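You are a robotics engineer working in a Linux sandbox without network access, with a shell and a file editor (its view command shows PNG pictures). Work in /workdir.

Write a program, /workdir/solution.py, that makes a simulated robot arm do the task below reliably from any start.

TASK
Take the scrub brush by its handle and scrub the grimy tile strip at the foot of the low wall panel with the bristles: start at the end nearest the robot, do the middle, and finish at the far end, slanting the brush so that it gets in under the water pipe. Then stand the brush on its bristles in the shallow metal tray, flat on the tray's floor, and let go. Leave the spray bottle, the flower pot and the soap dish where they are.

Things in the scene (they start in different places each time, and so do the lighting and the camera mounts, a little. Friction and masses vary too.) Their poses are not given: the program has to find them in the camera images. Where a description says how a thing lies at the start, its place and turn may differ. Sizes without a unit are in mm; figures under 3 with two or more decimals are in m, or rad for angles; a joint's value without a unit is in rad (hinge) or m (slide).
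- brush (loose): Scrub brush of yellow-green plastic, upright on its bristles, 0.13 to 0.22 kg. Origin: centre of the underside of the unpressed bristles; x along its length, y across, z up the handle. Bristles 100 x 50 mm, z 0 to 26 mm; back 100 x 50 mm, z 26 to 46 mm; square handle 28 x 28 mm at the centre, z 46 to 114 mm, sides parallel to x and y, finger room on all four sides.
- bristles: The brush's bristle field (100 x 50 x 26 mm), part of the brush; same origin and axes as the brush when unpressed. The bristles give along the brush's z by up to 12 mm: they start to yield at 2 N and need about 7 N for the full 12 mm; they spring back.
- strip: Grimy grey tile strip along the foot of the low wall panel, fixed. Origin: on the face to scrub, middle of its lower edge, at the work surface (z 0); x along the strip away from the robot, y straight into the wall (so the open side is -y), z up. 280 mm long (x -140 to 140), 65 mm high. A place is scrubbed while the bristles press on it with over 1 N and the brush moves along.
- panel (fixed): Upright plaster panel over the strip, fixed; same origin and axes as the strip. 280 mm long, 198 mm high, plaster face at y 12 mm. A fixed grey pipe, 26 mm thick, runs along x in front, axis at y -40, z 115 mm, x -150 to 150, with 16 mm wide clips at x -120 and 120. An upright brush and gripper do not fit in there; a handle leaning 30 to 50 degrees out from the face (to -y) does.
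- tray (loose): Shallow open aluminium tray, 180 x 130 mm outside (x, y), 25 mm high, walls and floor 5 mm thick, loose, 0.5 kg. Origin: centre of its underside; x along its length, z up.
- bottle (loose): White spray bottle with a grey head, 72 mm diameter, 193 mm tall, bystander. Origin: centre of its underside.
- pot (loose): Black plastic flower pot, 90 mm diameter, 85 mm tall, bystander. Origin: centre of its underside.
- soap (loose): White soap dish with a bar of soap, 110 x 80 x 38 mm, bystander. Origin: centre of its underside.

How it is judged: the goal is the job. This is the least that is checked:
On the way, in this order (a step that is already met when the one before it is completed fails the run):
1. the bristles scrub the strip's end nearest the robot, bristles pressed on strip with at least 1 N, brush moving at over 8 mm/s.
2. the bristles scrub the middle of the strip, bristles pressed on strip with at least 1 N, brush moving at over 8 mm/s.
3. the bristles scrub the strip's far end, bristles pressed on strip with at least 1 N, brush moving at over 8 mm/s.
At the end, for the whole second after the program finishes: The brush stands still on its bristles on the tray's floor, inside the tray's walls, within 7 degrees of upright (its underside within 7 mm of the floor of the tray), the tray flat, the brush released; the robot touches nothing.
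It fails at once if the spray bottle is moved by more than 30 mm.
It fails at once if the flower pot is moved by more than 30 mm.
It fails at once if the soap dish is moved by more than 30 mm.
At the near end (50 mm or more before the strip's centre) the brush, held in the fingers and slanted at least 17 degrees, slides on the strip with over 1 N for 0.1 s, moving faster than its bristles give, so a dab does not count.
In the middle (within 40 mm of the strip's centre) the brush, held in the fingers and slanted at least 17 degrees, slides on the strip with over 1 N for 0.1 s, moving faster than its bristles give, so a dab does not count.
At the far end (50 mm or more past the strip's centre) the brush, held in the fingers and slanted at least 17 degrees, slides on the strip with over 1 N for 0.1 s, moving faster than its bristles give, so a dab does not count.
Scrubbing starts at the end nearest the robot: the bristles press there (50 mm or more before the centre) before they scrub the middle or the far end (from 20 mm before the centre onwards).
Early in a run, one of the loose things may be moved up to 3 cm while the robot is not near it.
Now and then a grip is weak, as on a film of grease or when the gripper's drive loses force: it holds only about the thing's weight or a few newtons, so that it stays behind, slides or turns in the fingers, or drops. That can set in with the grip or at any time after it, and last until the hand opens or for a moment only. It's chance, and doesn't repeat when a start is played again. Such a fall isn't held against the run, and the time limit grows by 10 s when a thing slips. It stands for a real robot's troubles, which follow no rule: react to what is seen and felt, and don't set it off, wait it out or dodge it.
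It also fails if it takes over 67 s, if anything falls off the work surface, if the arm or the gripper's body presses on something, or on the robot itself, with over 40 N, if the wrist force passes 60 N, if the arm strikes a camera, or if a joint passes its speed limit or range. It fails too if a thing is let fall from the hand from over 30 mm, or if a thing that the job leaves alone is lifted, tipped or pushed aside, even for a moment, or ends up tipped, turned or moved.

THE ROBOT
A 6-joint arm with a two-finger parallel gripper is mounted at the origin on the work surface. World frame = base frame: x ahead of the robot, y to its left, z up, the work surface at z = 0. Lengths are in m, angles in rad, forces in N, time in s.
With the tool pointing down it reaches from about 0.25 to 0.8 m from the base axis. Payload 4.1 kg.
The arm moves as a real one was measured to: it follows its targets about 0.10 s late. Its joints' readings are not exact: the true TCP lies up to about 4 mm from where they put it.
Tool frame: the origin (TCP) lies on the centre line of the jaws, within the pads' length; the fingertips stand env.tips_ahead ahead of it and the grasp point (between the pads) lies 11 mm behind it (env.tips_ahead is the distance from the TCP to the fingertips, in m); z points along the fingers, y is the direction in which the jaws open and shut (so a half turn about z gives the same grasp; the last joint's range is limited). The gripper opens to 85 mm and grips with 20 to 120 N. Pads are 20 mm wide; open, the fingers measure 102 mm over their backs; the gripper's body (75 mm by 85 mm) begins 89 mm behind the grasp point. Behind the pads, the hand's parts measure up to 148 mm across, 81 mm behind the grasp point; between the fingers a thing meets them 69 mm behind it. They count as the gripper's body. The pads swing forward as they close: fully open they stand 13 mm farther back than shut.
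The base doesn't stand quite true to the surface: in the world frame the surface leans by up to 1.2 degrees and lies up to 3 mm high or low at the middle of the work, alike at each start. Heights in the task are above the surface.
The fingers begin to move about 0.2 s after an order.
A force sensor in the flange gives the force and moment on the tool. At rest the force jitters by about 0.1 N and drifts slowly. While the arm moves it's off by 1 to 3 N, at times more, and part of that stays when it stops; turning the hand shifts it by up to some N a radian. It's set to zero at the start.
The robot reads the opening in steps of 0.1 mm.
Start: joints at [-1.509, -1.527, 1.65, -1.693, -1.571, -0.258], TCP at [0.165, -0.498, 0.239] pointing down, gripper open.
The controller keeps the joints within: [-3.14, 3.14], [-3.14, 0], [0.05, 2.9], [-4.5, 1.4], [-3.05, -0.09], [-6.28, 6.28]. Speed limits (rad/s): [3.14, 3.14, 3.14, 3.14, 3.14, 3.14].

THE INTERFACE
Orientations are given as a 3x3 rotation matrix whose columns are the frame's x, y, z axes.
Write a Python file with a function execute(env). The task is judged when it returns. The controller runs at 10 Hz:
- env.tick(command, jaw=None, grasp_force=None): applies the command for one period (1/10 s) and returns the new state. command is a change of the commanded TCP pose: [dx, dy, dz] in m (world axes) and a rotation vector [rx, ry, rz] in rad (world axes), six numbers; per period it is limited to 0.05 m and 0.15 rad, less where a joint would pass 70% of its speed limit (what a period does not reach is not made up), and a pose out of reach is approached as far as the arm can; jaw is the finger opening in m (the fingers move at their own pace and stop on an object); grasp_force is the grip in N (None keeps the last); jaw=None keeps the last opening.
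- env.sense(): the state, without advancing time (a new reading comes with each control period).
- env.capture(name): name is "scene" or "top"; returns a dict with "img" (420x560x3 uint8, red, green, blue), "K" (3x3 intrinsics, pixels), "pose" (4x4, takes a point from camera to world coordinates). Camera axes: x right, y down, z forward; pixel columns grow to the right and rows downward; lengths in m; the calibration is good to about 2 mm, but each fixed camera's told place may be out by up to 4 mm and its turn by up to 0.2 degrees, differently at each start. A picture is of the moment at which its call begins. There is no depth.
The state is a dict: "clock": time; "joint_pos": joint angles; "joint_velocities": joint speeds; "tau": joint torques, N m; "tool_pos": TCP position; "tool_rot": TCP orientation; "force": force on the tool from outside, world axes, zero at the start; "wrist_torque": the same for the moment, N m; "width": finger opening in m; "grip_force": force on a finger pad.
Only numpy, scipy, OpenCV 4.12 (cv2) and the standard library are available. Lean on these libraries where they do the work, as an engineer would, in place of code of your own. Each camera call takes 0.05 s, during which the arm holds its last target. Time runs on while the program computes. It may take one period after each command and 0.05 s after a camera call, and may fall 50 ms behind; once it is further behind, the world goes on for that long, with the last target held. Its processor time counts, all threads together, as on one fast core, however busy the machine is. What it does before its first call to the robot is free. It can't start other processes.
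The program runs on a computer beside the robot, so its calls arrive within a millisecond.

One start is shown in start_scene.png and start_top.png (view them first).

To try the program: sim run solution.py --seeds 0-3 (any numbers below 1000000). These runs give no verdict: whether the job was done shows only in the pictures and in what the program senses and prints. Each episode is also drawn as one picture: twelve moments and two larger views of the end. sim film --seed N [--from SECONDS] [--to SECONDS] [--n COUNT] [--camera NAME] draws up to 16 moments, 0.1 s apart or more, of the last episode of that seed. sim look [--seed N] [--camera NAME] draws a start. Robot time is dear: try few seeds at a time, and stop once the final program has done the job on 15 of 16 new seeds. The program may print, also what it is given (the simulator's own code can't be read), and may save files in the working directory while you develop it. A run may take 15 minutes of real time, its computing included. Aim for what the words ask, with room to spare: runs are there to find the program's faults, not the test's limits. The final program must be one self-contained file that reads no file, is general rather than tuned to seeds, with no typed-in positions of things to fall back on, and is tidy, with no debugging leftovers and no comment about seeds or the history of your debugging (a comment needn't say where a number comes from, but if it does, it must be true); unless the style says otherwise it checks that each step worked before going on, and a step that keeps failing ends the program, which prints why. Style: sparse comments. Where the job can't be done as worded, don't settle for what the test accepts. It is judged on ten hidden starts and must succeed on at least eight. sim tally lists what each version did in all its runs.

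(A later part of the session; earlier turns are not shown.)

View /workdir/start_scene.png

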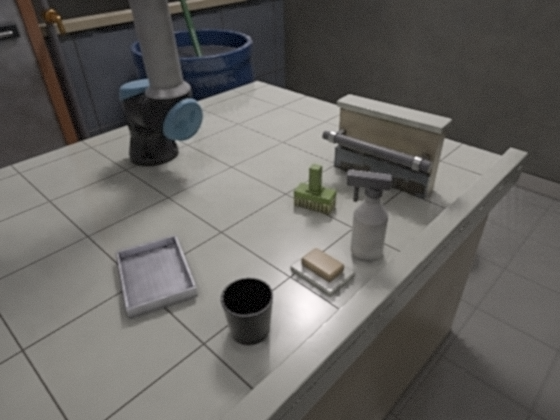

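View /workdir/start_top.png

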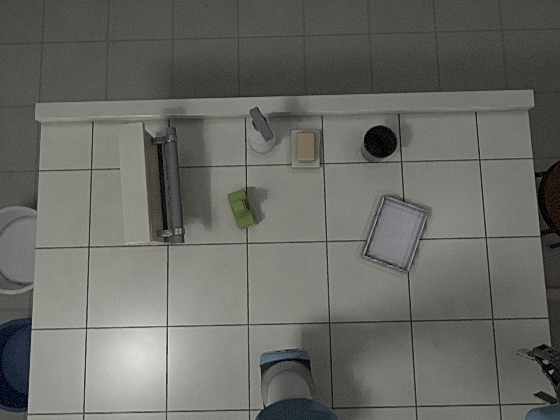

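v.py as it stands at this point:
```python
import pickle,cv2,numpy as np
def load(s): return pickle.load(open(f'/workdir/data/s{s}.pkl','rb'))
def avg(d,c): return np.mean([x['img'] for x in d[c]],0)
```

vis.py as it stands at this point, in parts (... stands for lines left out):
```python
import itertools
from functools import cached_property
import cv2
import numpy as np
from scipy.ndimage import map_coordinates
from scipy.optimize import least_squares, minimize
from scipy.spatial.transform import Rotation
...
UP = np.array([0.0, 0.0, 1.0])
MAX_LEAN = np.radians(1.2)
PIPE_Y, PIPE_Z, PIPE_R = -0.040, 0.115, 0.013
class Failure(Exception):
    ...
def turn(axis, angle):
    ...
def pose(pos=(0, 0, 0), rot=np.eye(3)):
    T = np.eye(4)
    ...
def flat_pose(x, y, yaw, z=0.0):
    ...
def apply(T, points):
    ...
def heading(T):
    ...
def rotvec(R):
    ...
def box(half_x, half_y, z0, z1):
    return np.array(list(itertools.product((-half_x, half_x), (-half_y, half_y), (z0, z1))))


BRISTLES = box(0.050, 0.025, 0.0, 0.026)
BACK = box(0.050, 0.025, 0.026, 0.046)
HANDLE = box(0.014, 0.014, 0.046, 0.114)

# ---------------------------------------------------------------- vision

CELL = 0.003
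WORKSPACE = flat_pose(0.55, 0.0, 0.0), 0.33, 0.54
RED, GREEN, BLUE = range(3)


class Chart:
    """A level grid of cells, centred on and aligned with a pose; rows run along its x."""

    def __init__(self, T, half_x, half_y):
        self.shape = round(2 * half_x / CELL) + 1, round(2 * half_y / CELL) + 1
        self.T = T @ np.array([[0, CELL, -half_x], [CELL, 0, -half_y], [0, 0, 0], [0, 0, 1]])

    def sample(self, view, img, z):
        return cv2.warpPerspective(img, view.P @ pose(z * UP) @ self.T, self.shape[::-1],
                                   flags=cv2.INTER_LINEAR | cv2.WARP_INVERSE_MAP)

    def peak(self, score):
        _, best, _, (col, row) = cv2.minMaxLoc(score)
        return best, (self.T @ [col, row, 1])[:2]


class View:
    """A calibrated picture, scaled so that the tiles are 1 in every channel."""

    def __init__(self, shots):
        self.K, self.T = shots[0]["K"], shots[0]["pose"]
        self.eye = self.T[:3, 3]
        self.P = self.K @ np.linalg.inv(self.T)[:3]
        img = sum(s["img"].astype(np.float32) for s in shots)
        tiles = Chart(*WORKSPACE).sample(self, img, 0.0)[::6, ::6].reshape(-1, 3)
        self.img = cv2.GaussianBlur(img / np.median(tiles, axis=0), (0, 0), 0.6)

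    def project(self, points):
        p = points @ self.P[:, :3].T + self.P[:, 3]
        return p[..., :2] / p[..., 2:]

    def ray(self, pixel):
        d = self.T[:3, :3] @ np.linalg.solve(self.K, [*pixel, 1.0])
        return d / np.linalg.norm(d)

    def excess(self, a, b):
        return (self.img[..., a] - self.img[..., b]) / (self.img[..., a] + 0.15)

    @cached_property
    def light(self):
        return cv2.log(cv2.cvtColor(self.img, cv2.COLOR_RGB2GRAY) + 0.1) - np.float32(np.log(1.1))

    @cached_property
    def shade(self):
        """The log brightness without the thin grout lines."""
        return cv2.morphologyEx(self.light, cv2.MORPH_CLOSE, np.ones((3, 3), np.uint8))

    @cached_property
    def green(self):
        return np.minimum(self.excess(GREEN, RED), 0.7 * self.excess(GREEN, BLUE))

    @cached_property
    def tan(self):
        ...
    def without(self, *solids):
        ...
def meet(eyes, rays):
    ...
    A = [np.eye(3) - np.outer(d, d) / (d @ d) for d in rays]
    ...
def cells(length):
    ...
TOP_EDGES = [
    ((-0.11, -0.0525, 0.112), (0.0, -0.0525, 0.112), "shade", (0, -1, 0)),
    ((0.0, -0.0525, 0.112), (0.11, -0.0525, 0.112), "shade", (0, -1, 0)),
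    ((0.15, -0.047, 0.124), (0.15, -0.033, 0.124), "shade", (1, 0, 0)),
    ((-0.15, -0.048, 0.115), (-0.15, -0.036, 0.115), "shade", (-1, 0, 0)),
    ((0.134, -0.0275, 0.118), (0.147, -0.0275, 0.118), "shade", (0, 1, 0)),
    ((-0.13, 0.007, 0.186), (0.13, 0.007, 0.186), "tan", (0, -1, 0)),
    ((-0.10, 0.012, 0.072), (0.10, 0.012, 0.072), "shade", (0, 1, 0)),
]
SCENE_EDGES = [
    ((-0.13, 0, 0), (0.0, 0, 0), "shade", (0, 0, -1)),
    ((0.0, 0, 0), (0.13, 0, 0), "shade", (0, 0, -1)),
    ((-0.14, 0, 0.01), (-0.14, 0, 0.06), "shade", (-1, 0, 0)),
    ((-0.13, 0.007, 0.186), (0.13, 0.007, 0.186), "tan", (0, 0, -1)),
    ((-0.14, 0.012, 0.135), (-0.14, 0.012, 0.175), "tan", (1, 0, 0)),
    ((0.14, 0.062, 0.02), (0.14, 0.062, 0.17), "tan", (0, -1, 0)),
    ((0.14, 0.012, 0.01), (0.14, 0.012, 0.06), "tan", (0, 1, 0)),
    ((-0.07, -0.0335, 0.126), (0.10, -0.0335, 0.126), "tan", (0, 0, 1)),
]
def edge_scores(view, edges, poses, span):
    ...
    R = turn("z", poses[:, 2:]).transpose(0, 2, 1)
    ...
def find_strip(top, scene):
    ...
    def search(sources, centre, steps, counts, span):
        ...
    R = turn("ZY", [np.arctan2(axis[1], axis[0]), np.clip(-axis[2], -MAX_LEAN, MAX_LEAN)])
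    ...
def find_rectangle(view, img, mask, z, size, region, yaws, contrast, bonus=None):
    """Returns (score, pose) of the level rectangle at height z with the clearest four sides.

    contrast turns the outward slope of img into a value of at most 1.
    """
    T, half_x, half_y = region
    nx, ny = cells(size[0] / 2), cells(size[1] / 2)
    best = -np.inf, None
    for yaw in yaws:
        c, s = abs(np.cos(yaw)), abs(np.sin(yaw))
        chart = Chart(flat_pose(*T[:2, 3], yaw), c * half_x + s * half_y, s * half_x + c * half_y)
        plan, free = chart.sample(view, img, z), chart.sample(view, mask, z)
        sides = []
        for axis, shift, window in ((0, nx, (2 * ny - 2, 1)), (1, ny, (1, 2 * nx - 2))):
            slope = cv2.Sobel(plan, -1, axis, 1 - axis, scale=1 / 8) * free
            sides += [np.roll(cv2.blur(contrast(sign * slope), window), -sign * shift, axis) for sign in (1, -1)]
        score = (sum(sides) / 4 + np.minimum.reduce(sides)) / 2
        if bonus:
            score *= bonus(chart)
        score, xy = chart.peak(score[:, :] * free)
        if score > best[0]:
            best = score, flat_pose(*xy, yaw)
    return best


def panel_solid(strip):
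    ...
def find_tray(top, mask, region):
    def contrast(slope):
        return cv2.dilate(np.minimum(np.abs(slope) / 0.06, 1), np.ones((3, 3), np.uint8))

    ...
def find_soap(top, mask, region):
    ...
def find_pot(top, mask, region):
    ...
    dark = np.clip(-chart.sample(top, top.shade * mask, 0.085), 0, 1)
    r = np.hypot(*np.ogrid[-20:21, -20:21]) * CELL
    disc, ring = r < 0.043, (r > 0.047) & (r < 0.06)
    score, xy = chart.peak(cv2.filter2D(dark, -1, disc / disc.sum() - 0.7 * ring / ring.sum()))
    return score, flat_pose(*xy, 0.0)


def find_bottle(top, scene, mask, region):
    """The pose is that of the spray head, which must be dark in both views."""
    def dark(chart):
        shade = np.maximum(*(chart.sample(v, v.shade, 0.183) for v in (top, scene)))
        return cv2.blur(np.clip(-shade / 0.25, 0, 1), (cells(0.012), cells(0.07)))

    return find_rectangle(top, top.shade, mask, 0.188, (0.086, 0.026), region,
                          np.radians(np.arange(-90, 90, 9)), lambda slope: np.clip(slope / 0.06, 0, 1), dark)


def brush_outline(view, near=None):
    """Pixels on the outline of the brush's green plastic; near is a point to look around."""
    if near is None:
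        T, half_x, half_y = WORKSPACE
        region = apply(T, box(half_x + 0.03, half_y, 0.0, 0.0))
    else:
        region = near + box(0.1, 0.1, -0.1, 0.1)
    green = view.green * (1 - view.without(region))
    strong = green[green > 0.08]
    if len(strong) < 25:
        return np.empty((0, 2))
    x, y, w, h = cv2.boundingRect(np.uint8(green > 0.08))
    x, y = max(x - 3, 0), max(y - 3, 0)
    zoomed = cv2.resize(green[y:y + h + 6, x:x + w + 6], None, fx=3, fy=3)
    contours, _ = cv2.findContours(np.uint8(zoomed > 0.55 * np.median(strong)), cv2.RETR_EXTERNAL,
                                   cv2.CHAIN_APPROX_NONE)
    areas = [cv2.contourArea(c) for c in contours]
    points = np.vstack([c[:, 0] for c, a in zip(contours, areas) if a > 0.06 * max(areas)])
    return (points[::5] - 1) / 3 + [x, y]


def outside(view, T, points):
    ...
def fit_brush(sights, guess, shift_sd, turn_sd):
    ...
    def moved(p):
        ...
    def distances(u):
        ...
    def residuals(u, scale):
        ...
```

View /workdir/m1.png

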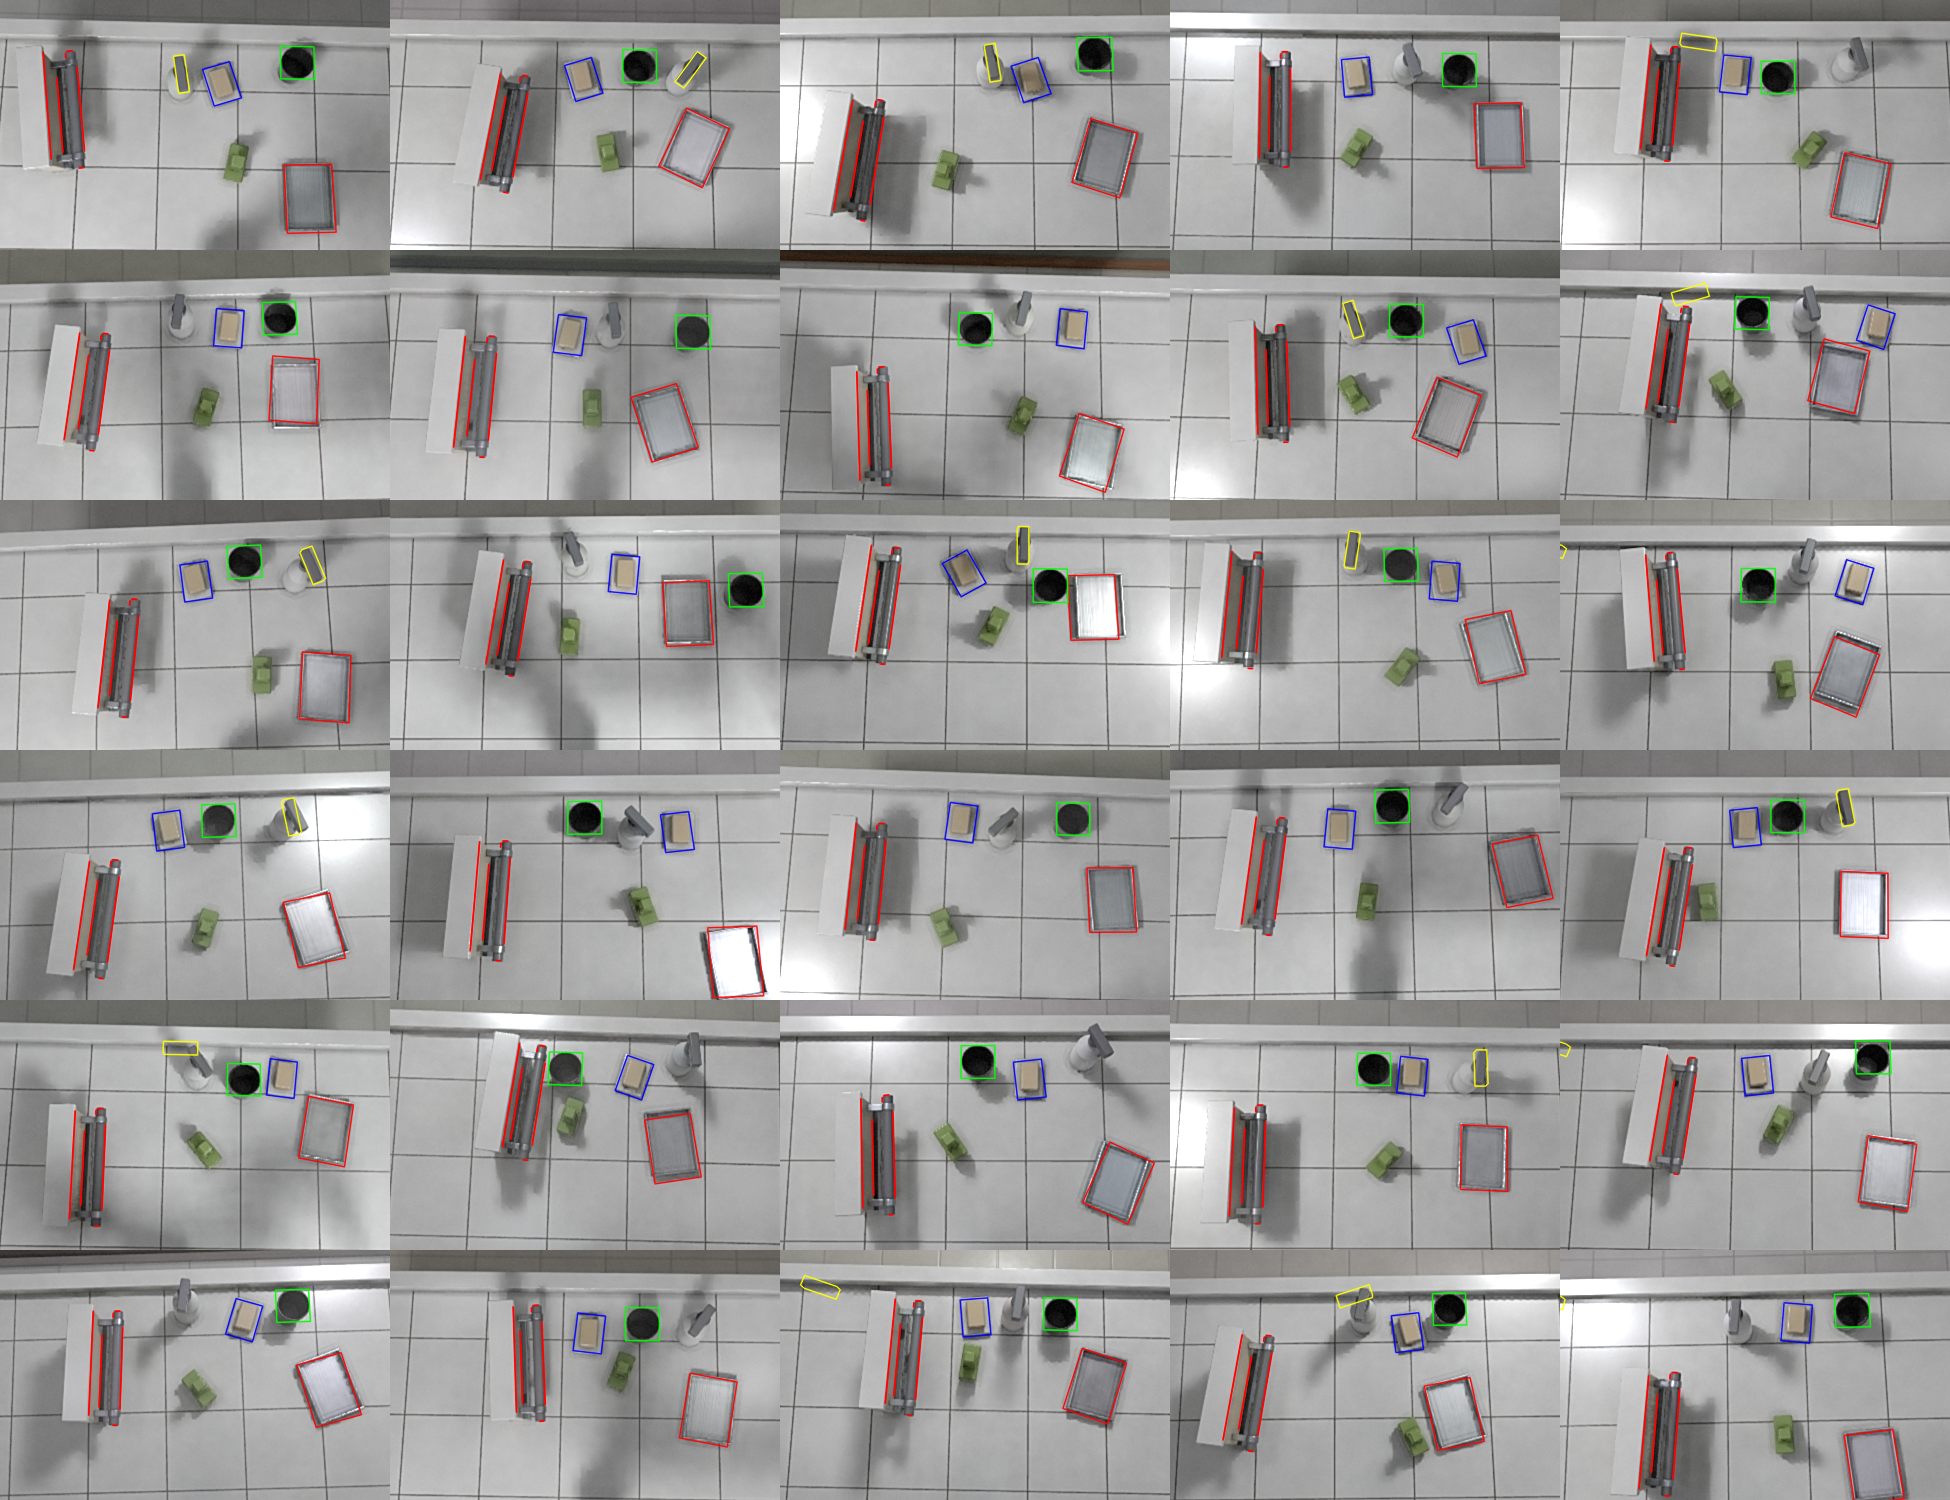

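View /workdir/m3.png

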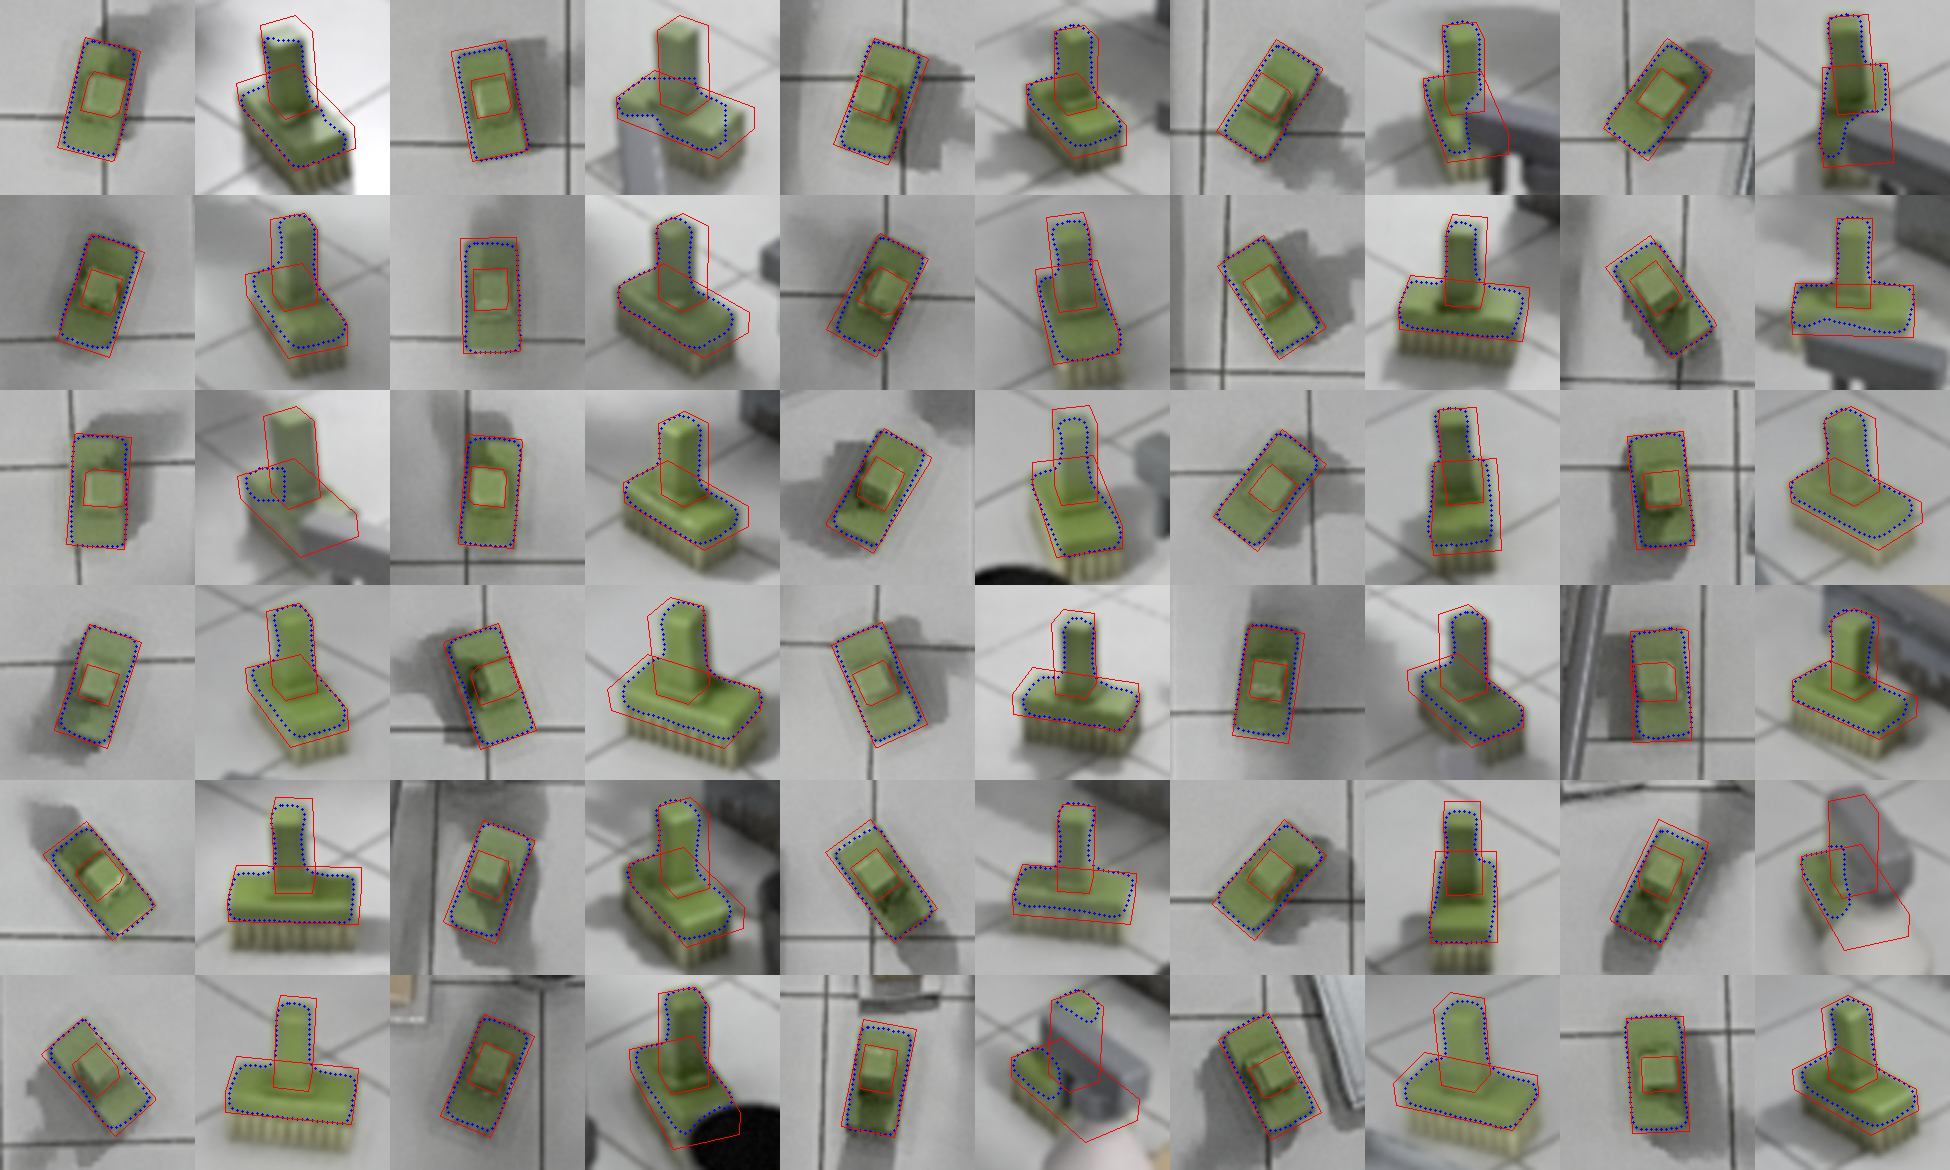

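```bash
cd /workdir; cat > t3.py <<'E'
from v import *; from vis import *
rows=[]
ch=Chart(flat_pose(.7,-.05,0),.12,.4)
for s in (3,4,5,6,7,9,11,14,15,16,17,20,28):
    d=load(s); top,scene=View(d['top']),View(d['scene'])
    r=[]
    for v,k in((top,19),(scene,35)):
        bh=cv2.morphologyEx(v.shade,cv2.MORPH_BLACKHAT,np.ones((k,k),'u1'))
        r+=[ch.sample(v,v.img,.183)[...,::-1]*170,np.dstack([ch.sample(v,bh,.183)*400]*3),np.dstack([ch.sample(v,v.excess(BLUE,RED),.183)*2000+60]*3)]
    rows.append(np.hstack(r))
cv2.imwrite('m1.png',cv2.resize(np.clip(np.vstack(rows),0,255).astype('u1'),None,fx=1.25,fy=1.25))
E
python3 t3.py
```

View /workdir/m1.png

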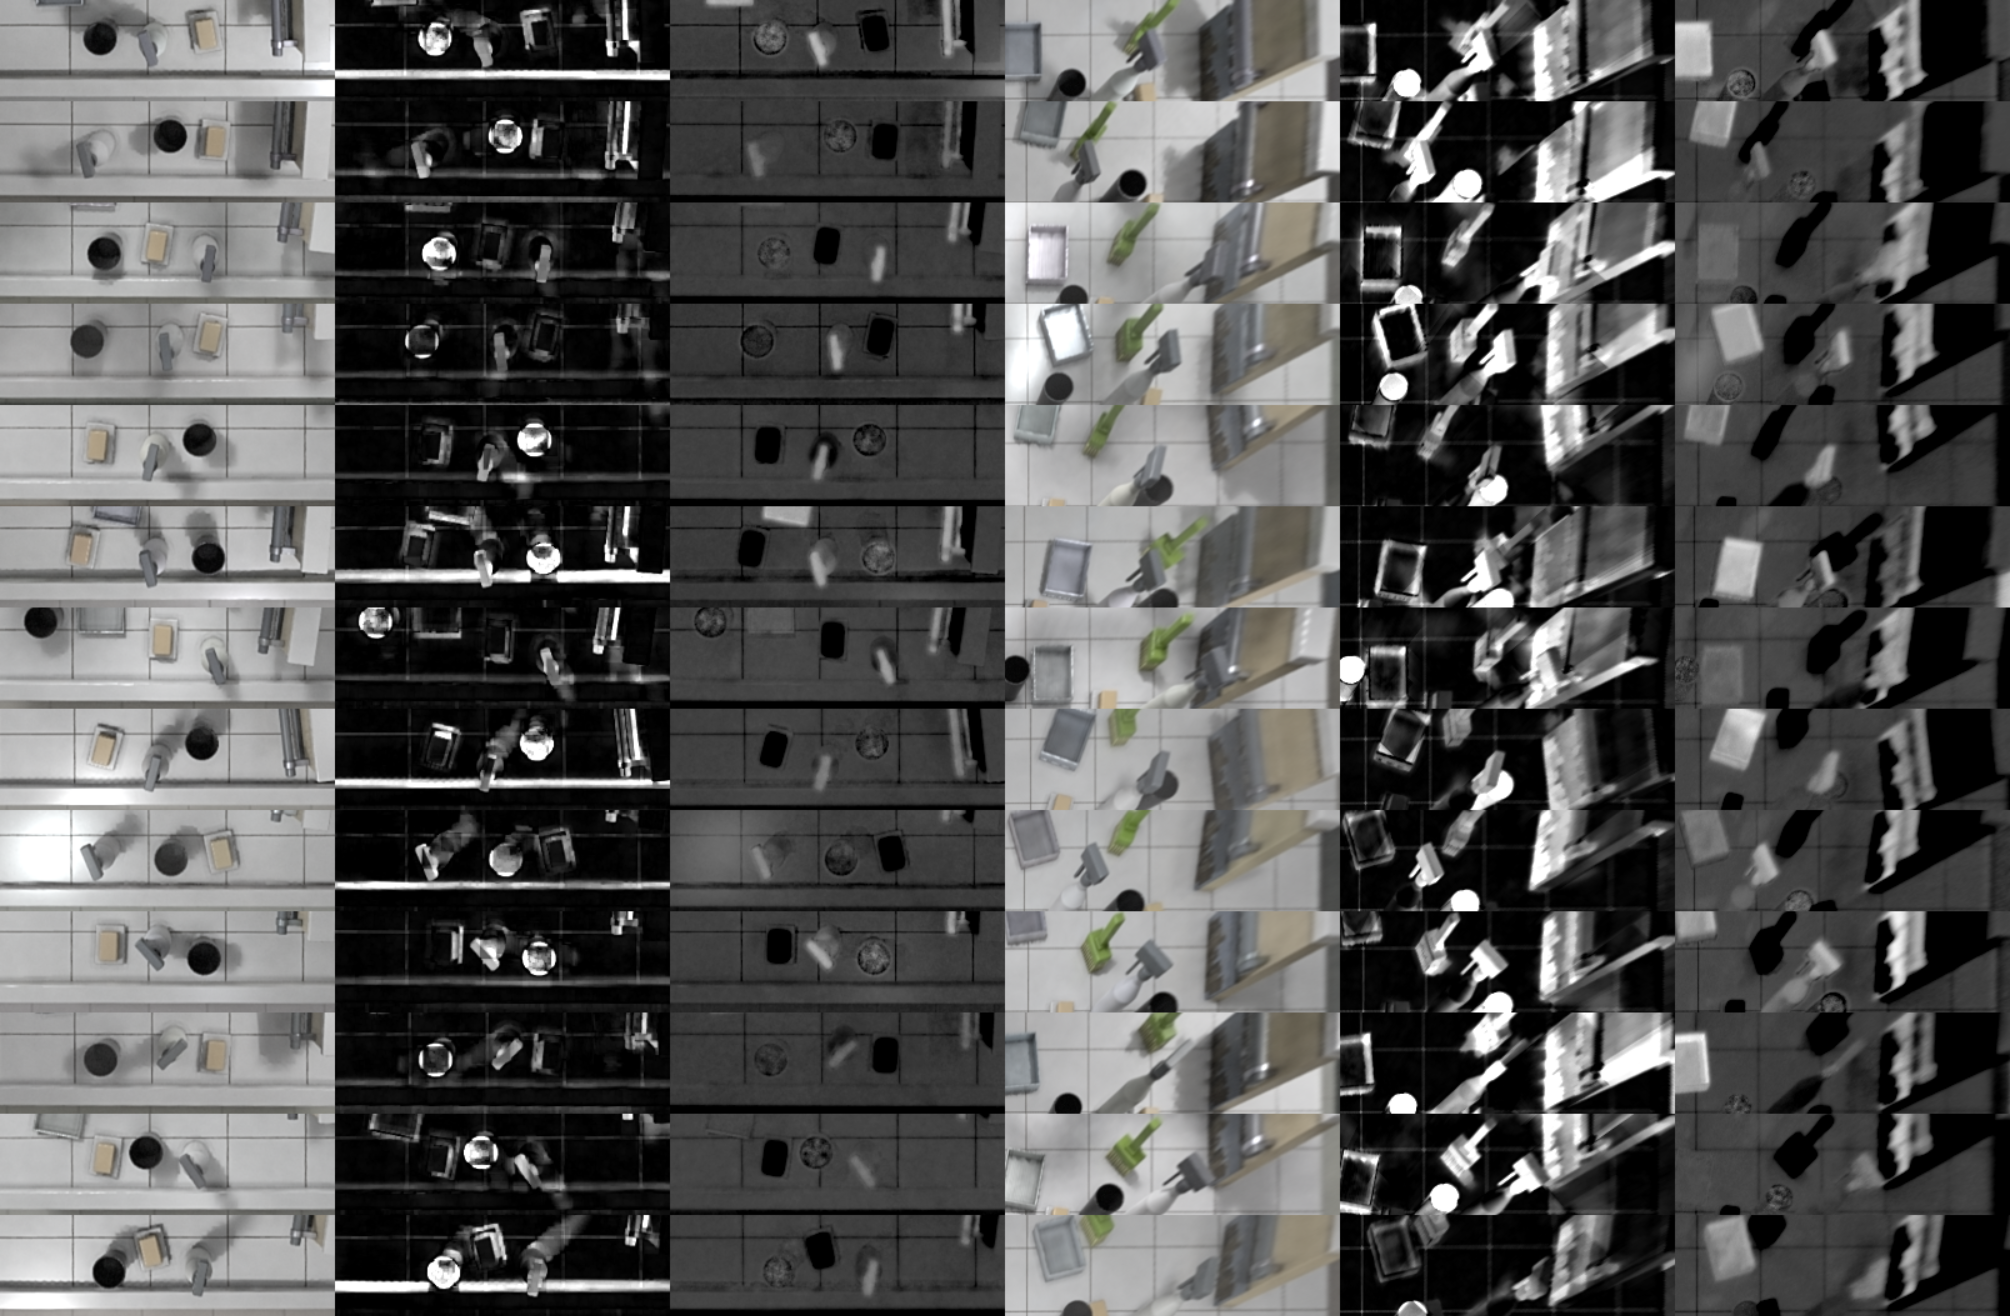

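```bash
cd /workdir; python3 - <<'E'
s=open('vis.py').read()
a=s.index('def find_bottle'); b=s.index('def brush_outline')
s=s[:a]+'''def find_bottle(top, scene, mask, region):
    """The pose is that of the spray head, which must be dark and bluish in both views."""
    cues = [(v, np.clip(-v.shade / 0.2, 0, 1) * np.clip(v.blue / 0.025, 0, 1)) for v in (top, scene)]

    def in_both(chart):
        both = np.minimum(*(chart.sample(v, cue, 0.183) for v, cue in cues))
        return cv2.blur(both, (cells(0.012), cells(0.07)))

    return find_rectangle(top, top.shade - 8 * top.blue, mask, 0.188, (0.086, 0.026), region,
                          np.radians(np.arange(-90, 90, 9)), lambda slope: np.clip(slope / 0.1, 0, 1), in_both)


'''+s[b:]
s=s.replace('''    @cached_property
    def green(self):''','''    @cached_property
    def blue(self):
        return self.excess(BLUE, RED)

    @cached_property
    def green(self):''')
s=s.replace("cv2.dilate(np.minimum(np.abs(slope) / 0.06, 1), np.ones((3, 3), np.uint8))","cv2.blur(np.minimum(np.abs(slope) / 0.06, 1), (3, 3))")
s=s.replace("green > 0.08","green > 0.05").replace("0.55 * np.median(strong)","0.33 * np.percentile(strong, 70)")
s=s.replace("x, y = max(x - 3, 0), max(y - 3, 0)","x, y = max(x - 4, 0), max(y - 4, 0)").replace("h + 6, x:x + w + 6","h + 8, x:x + w + 8")
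s=s.replace('''        plan, free = chart.sample(view, img, z), chart.sample(view, mask, z)
''','''        plan, free = chart.sample(view, img, z), chart.sample(view, mask, z)
''').replace('''    best = -np.inf, None
''','''    mask = mask * (1 - view.without(apply(T, box(half_x, half_y, z, z))))
    best = -np.inf, None
''').replace("score[:, :] * free","score * free")
open('vis.py','w').write(s)
E
python3 t1.py
```

View /workdir/m1.png

View /workdir/m3.png

```text
0 [0.589 0.355 0.   ] 0.146 -0.021 0.49 B [ 0.474 -0.098 -0.004] 0.4 [0.82 0.56 0.82 0.95] [0.11 0.07 0.29 0.08 0.02 0.17] []
1 [0.536 0.239 0.006] -0.137 -0.02 0.48 B [ 0.494 -0.038  0.002] 0.33 [0.89 0.53 0.84 0.95] [0.1  0.06 0.26 0.08 0.02 0.19] [('s', [197.0, -183.0])]
2 [0.465 0.342 0.008] -0.117 -0.019 0.52 B [0.439 0.127 0.004] 0.22 [0.88 0.61 0.8  0.42] [0.09 0.05 0.27 0.08 0.02 0.17] []
3 [0.577 0.265 0.002] 0.037 -0.021 0.52 B [0.488 0.042 0.001] 0.31 [0.9  0.48 0.82 0.87] [0.09 0.04 0.26 0.08 0.02 0.18] [('s', [107.0, -223.0])]
4 [0.612 0.272 0.004] -0.061 -0.018 0.5 B [ 0.495 -0.134 -0.002] 0.34 [0.87 0.67 0.89 0.64] [0.09 0.04 0.26 0.08 0.02 0.16] [('s', [117.0, -194.0])]
5 [0.543 0.299 0.005] -0.121 -0.019 0.42 B [ 0.497 -0.014  0.003] 0.23 [0.87 0.6  0.84 0.88] [0.1  0.05 0.27 0.08 0.02 0.18] [('b', [208.0, -226.0])]
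6 [0.514 0.297 0.005] -0.036 -0.009 0.51 B [ 0.494 -0.005  0.001] 0.32 [0.81 0.51 0.82 0.95] [0.1  0.06 0.28 0.08 0.02 0.16] [('s', [198.0, -229.0])]
7 [ 0.417  0.295 -0.003] 0.096 -0.02 0.5 B [ 0.461 -0.102 -0.004] 0.21 [0.89 0.58 0.91 0.72] [0.09 0.05 0.26 0.08 0.02 0.16] [('p', [244.0, -290.0])]
8 [0.544 0.283 0.007] 0.084 -0.01 0.45 B [0.529 0.067 0.004] 0.28 [0.9  0.62 0.77 0.17] [0.1  0.07 0.27 0.08 0.02 0.17] [('b', [135.0, -228.0])]
9 [0.585 0.275 0.003] -0.066 -0.019 0.46 B [0.532 0.124 0.003] 0.28 [0.91 0.49 0.74 0.75] [0.09 0.04 0.26 0.08 0.02 0.16] [('p', [162.0, -211.0])]
10 [0.485 0.256 0.002] -0.099 -0.018 0.44 B [ 0.432 -0.126 -0.001] 0.35 [0.8  0.57 0.86 0.2 ] [0.09 0.06 0.26 0.08 0.02 0.16] [('s', [239.0, -188.0])]
11 [ 0.561  0.251 -0.   ] -0.14 -0.018 0.47 B [ 0.517  0.083 -0.002] 0.24 [0.86 0.59 0.78 0.97] [0.1  0.05 0.26 0.08 0.02 0.16] [('s', [181.0, -297.0]), ('b', [183.0, -159.0])]
12 [ 0.597  0.294 -0.003] -0.093 -0.018 0.47 B [ 0.556 -0.015 -0.004] 0.31 [0.84 0.62 0.84 0.85] [0.1  0.06 0.26 0.08 0.02 0.16] [('s', [132.0, -212.0])]
13 [0.596 0.359 0.007] -0.064 -0.021 0.43 B [ 0.445 -0.065  0.001] 0.31 [0.88 0.58 0.79 0.65] [0.09 0.06 0.26 0.08 0.02 0.16] [('b', [153.0, -287.0])]
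14 [0.603 0.283 0.006] 0.123 -0.012 0.44 B [ 0.439 -0.035  0.003] 0.31 [0.9  0.54 0.85 0.5 ] [0.1  0.07 0.27 0.08 0.02 0.16] [('p', [51.0, -255.0])]
15 [0.471 0.285 0.002] -0.131 -0.018 0.53 B [ 0.439 -0.002  0.   ] 0.31 [0.91 0.48 0.82 0.62] [0.09 0.06 0.26 0.08 0.02 0.16] [('s', [271.0, -153.0]), ('p', [293.0, -294.0])]
16 [ 0.501  0.289 -0.   ] -0.036 -0.02 0.49 B [ 0.494 -0.112 -0.003] 0.32 [0.92 0.55 0.82 0.77] [0.09 0.06 0.26 0.08 0.02 0.16] [('p', [232.0, -239.0])]
17 [ 0.531  0.319 -0.   ] -0.029 -0.021 0.51 B [ 0.421  0.106 -0.002] 0.32 [0.82 0.59 0.81 0.23] [0.09 0.06 0.26 0.08 0.02 0.16] [('s', [198.0, -242.0])]
18 [0.556 0.29  0.001] -0.118 -0.021 0.45 B [ 0.488  0.017 -0.002] 0.31 [0.85 0.7  0.71 0.69] [0.1  0.06 0.27 0.08 0.02 0.16] [('s', [164.0, -180.0])]
19 [0.497 0.245 0.004] -0.124 -0.015 0.46 B [0.51  0.145 0.004] 0.19 [0.85 0.51 0.76 0.8 ] [0.09 0.04 0.26 0.08 0.02 0.17] [('s', [254.0, -168.0]), ('p', [279.0, -282.0])]
20 [0.451 0.305 0.001] 0.013 -0.02 0.48 B [ 0.509 -0.006  0.   ] 0.38 [0.82 0.58 0.9  0.77] [0.1  0.06 0.26 0.08 0.02 0.17] [('b', [261.0, -296.0])]
21 [0.607 0.192 0.005] -0.113 -0.016 0.43 B [0.58  0.057 0.004] 0.25 [0.85 0.46 0.74 0.55] [0.1  0.05 0.27 0.08 0.02 0.17] [('s', [133.0, -299.0]), ('p', [111.0, -105.0])]
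22 [0.462 0.284 0.003] 0.061 -0.021 0.44 B [0.506 0.097 0.003] 0.18 [0.93 0.52 0.87 0.7 ] [0.1  0.05 0.27 0.08 0.02 0.16] [('p', [237.0, -278.0])]
23 [ 0.458  0.335 -0.002] 0.015 -0.021 0.52 B [ 0.477 -0.029 -0.002] 0.32 [0.81 0.59 0.87 0.9 ] [0.12 0.06 0.27 0.08 0.02 0.18] []
24 [0.594 0.26  0.004] -0.115 -0.012 0.5 B [ 0.582 -0.019  0.001] 0.3 [0.89 0.46 0.73 0.14] [0.1  0.05 0.27 0.08 0.02 0.17] [('s', [157.0, -203.0])]
25 [ 0.567  0.268 -0.003] -0.029 -0.021 0.4 B [ 0.518  0.014 -0.004] 0.21 [0.92 0.43 0.64 0.76] [0.09 0.04 0.27 0.08 0.02 0.16] [('b', [170.0, -215.0])]
26 [ 0.587  0.202 -0.   ] 0.07 -0.016 0.51 B [ 0.585 -0.054 -0.005] 0.37 [0.76 0.67 0.82 0.56] [0.11 0.08 0.27 0.08 0.02 0.18] [('s', [96.0, -174.0])]
27 [0.588 0.237 0.003] -0.04 -0.021 0.49 B [0.596 0.055 0.001] 0.34 [0.93 0.6  0.82 0.66] [0.12 0.05 0.27 0.08 0.02 0.18] [('s', [151.0, -189.0]), ('b', [140.0, -297.0])]
28 [0.523 0.334 0.004] -0.135 -0.009 0.45 B [ 0.405 -0.104  0.002] 0.29 [0.93 0.53 0.79 0.65] [0.11 0.07 0.28 0.09 0.02 0.16] [('b', [241.0, -271.0])]
29 [0.433 0.279 0.001] -0.06 -0.021 0.47 B [ 0.426 -0.041 -0.   ] 0.26 [0.86 0.56 0.77 0.61] [0.11 0.05 0.27 0.08 0.02 0.17] [('b', [285.0, -187.0])]
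```

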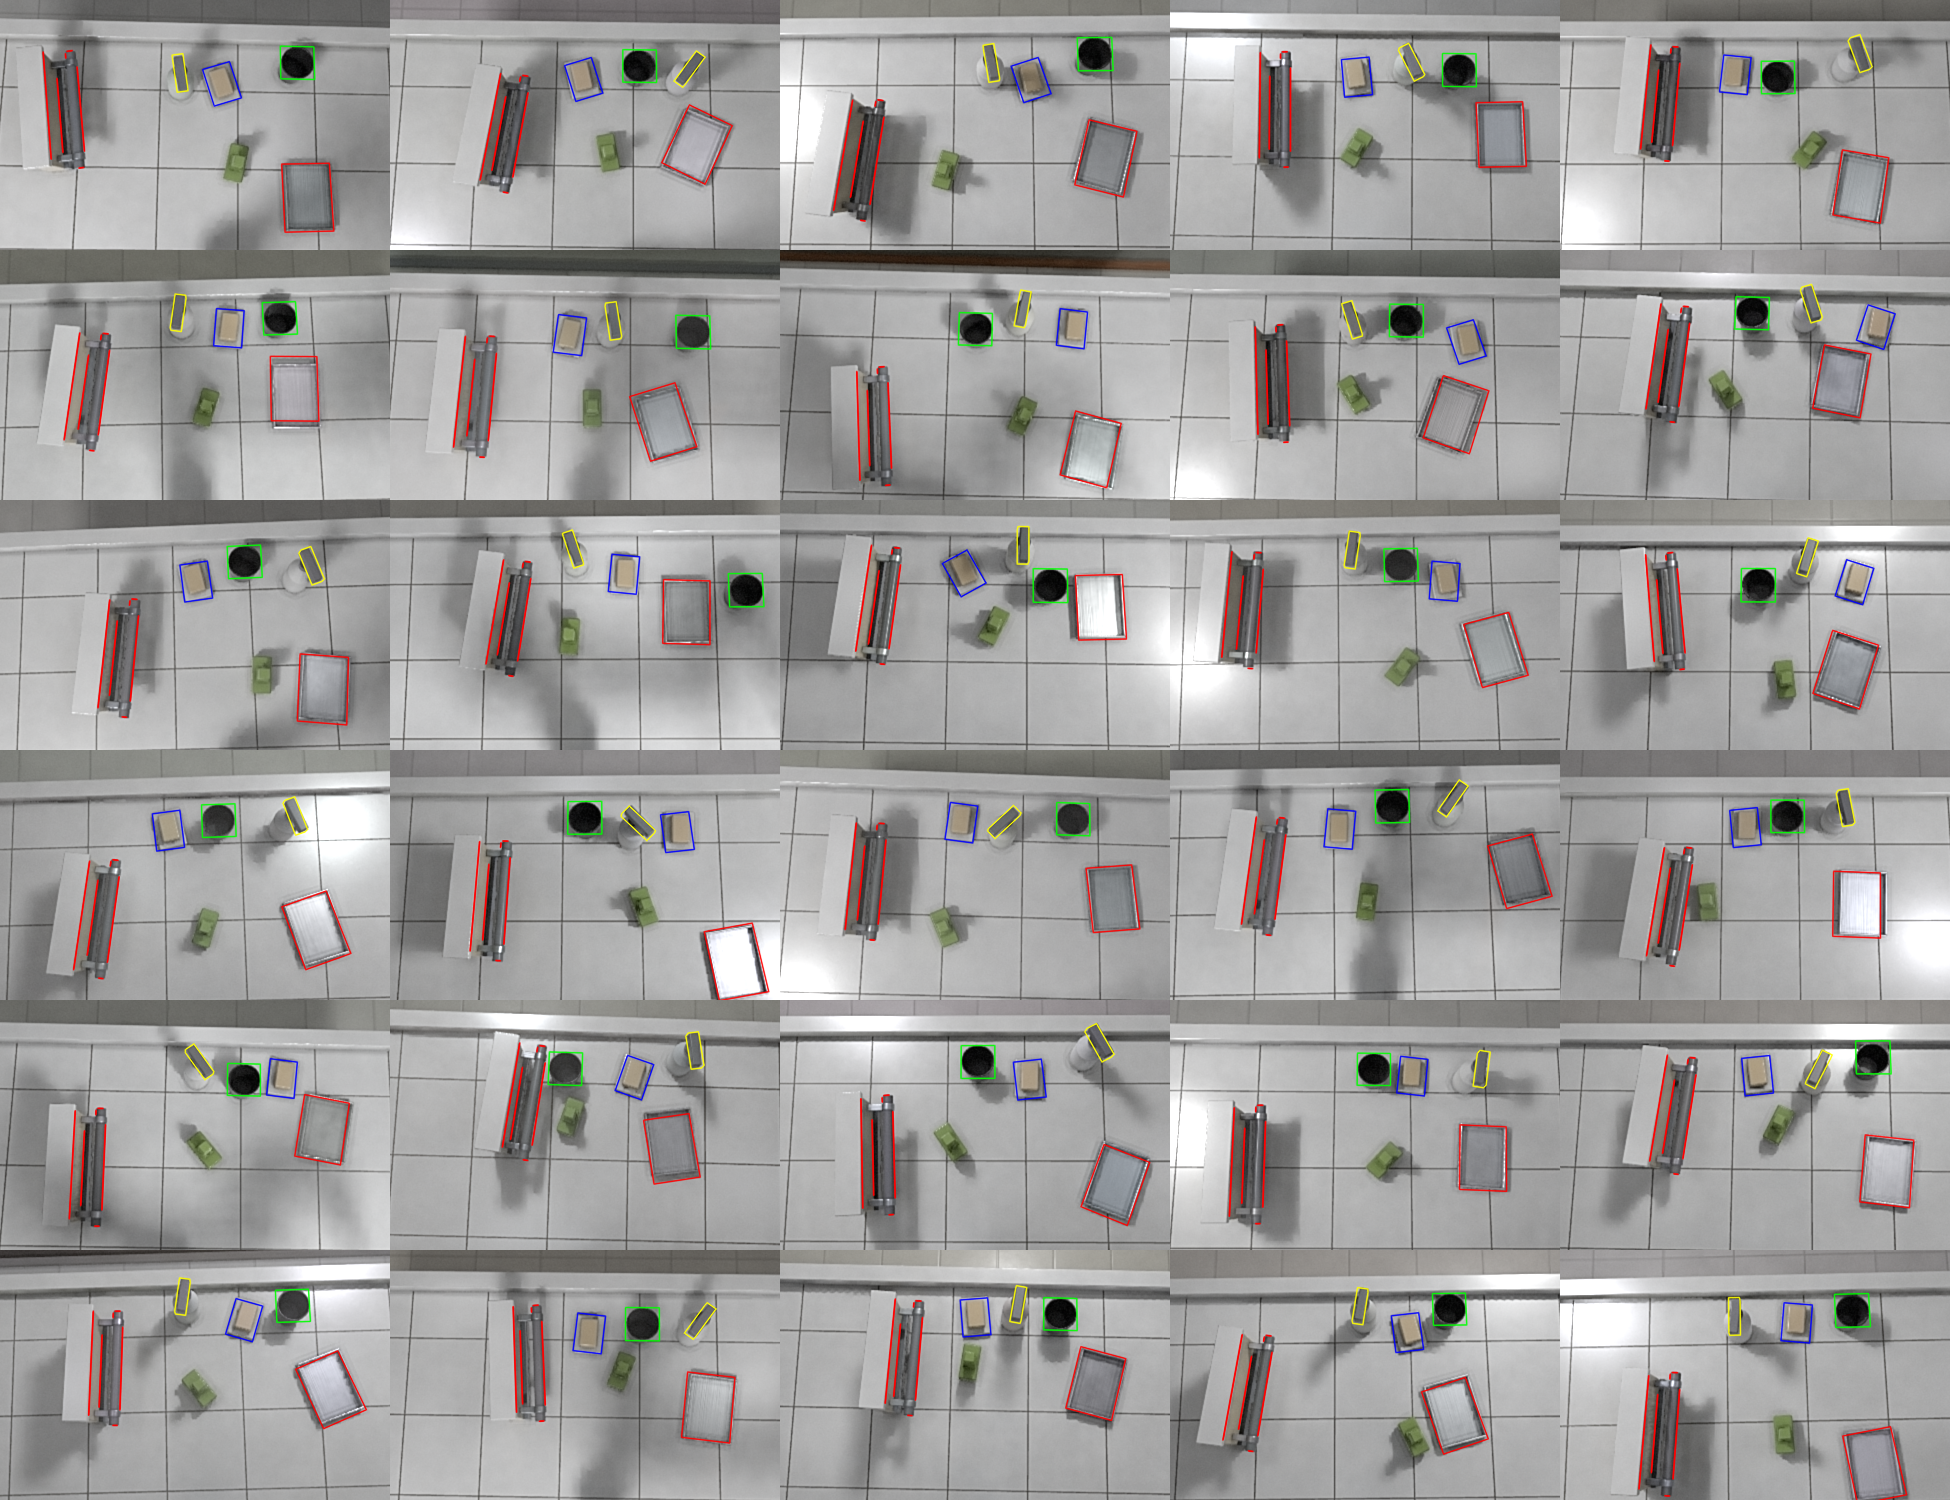

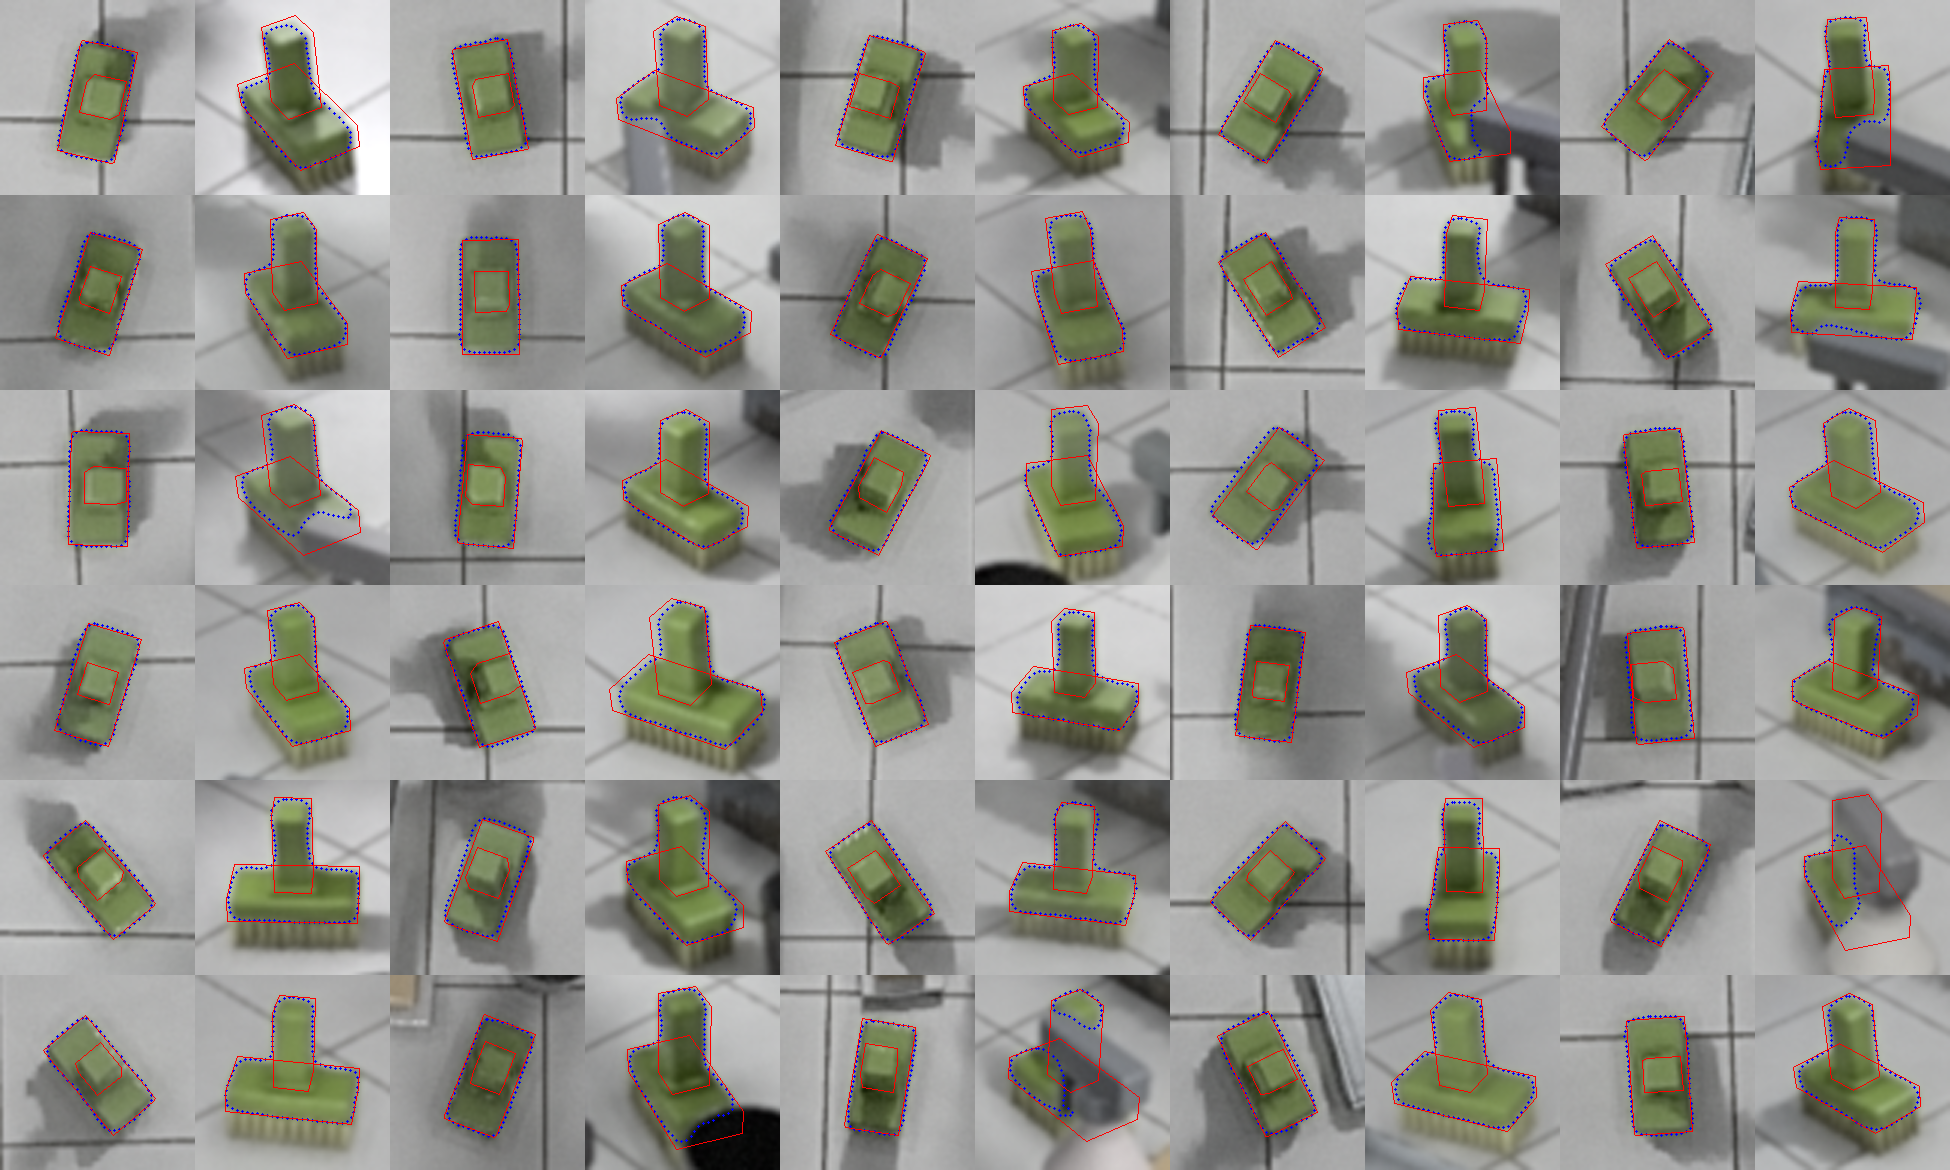

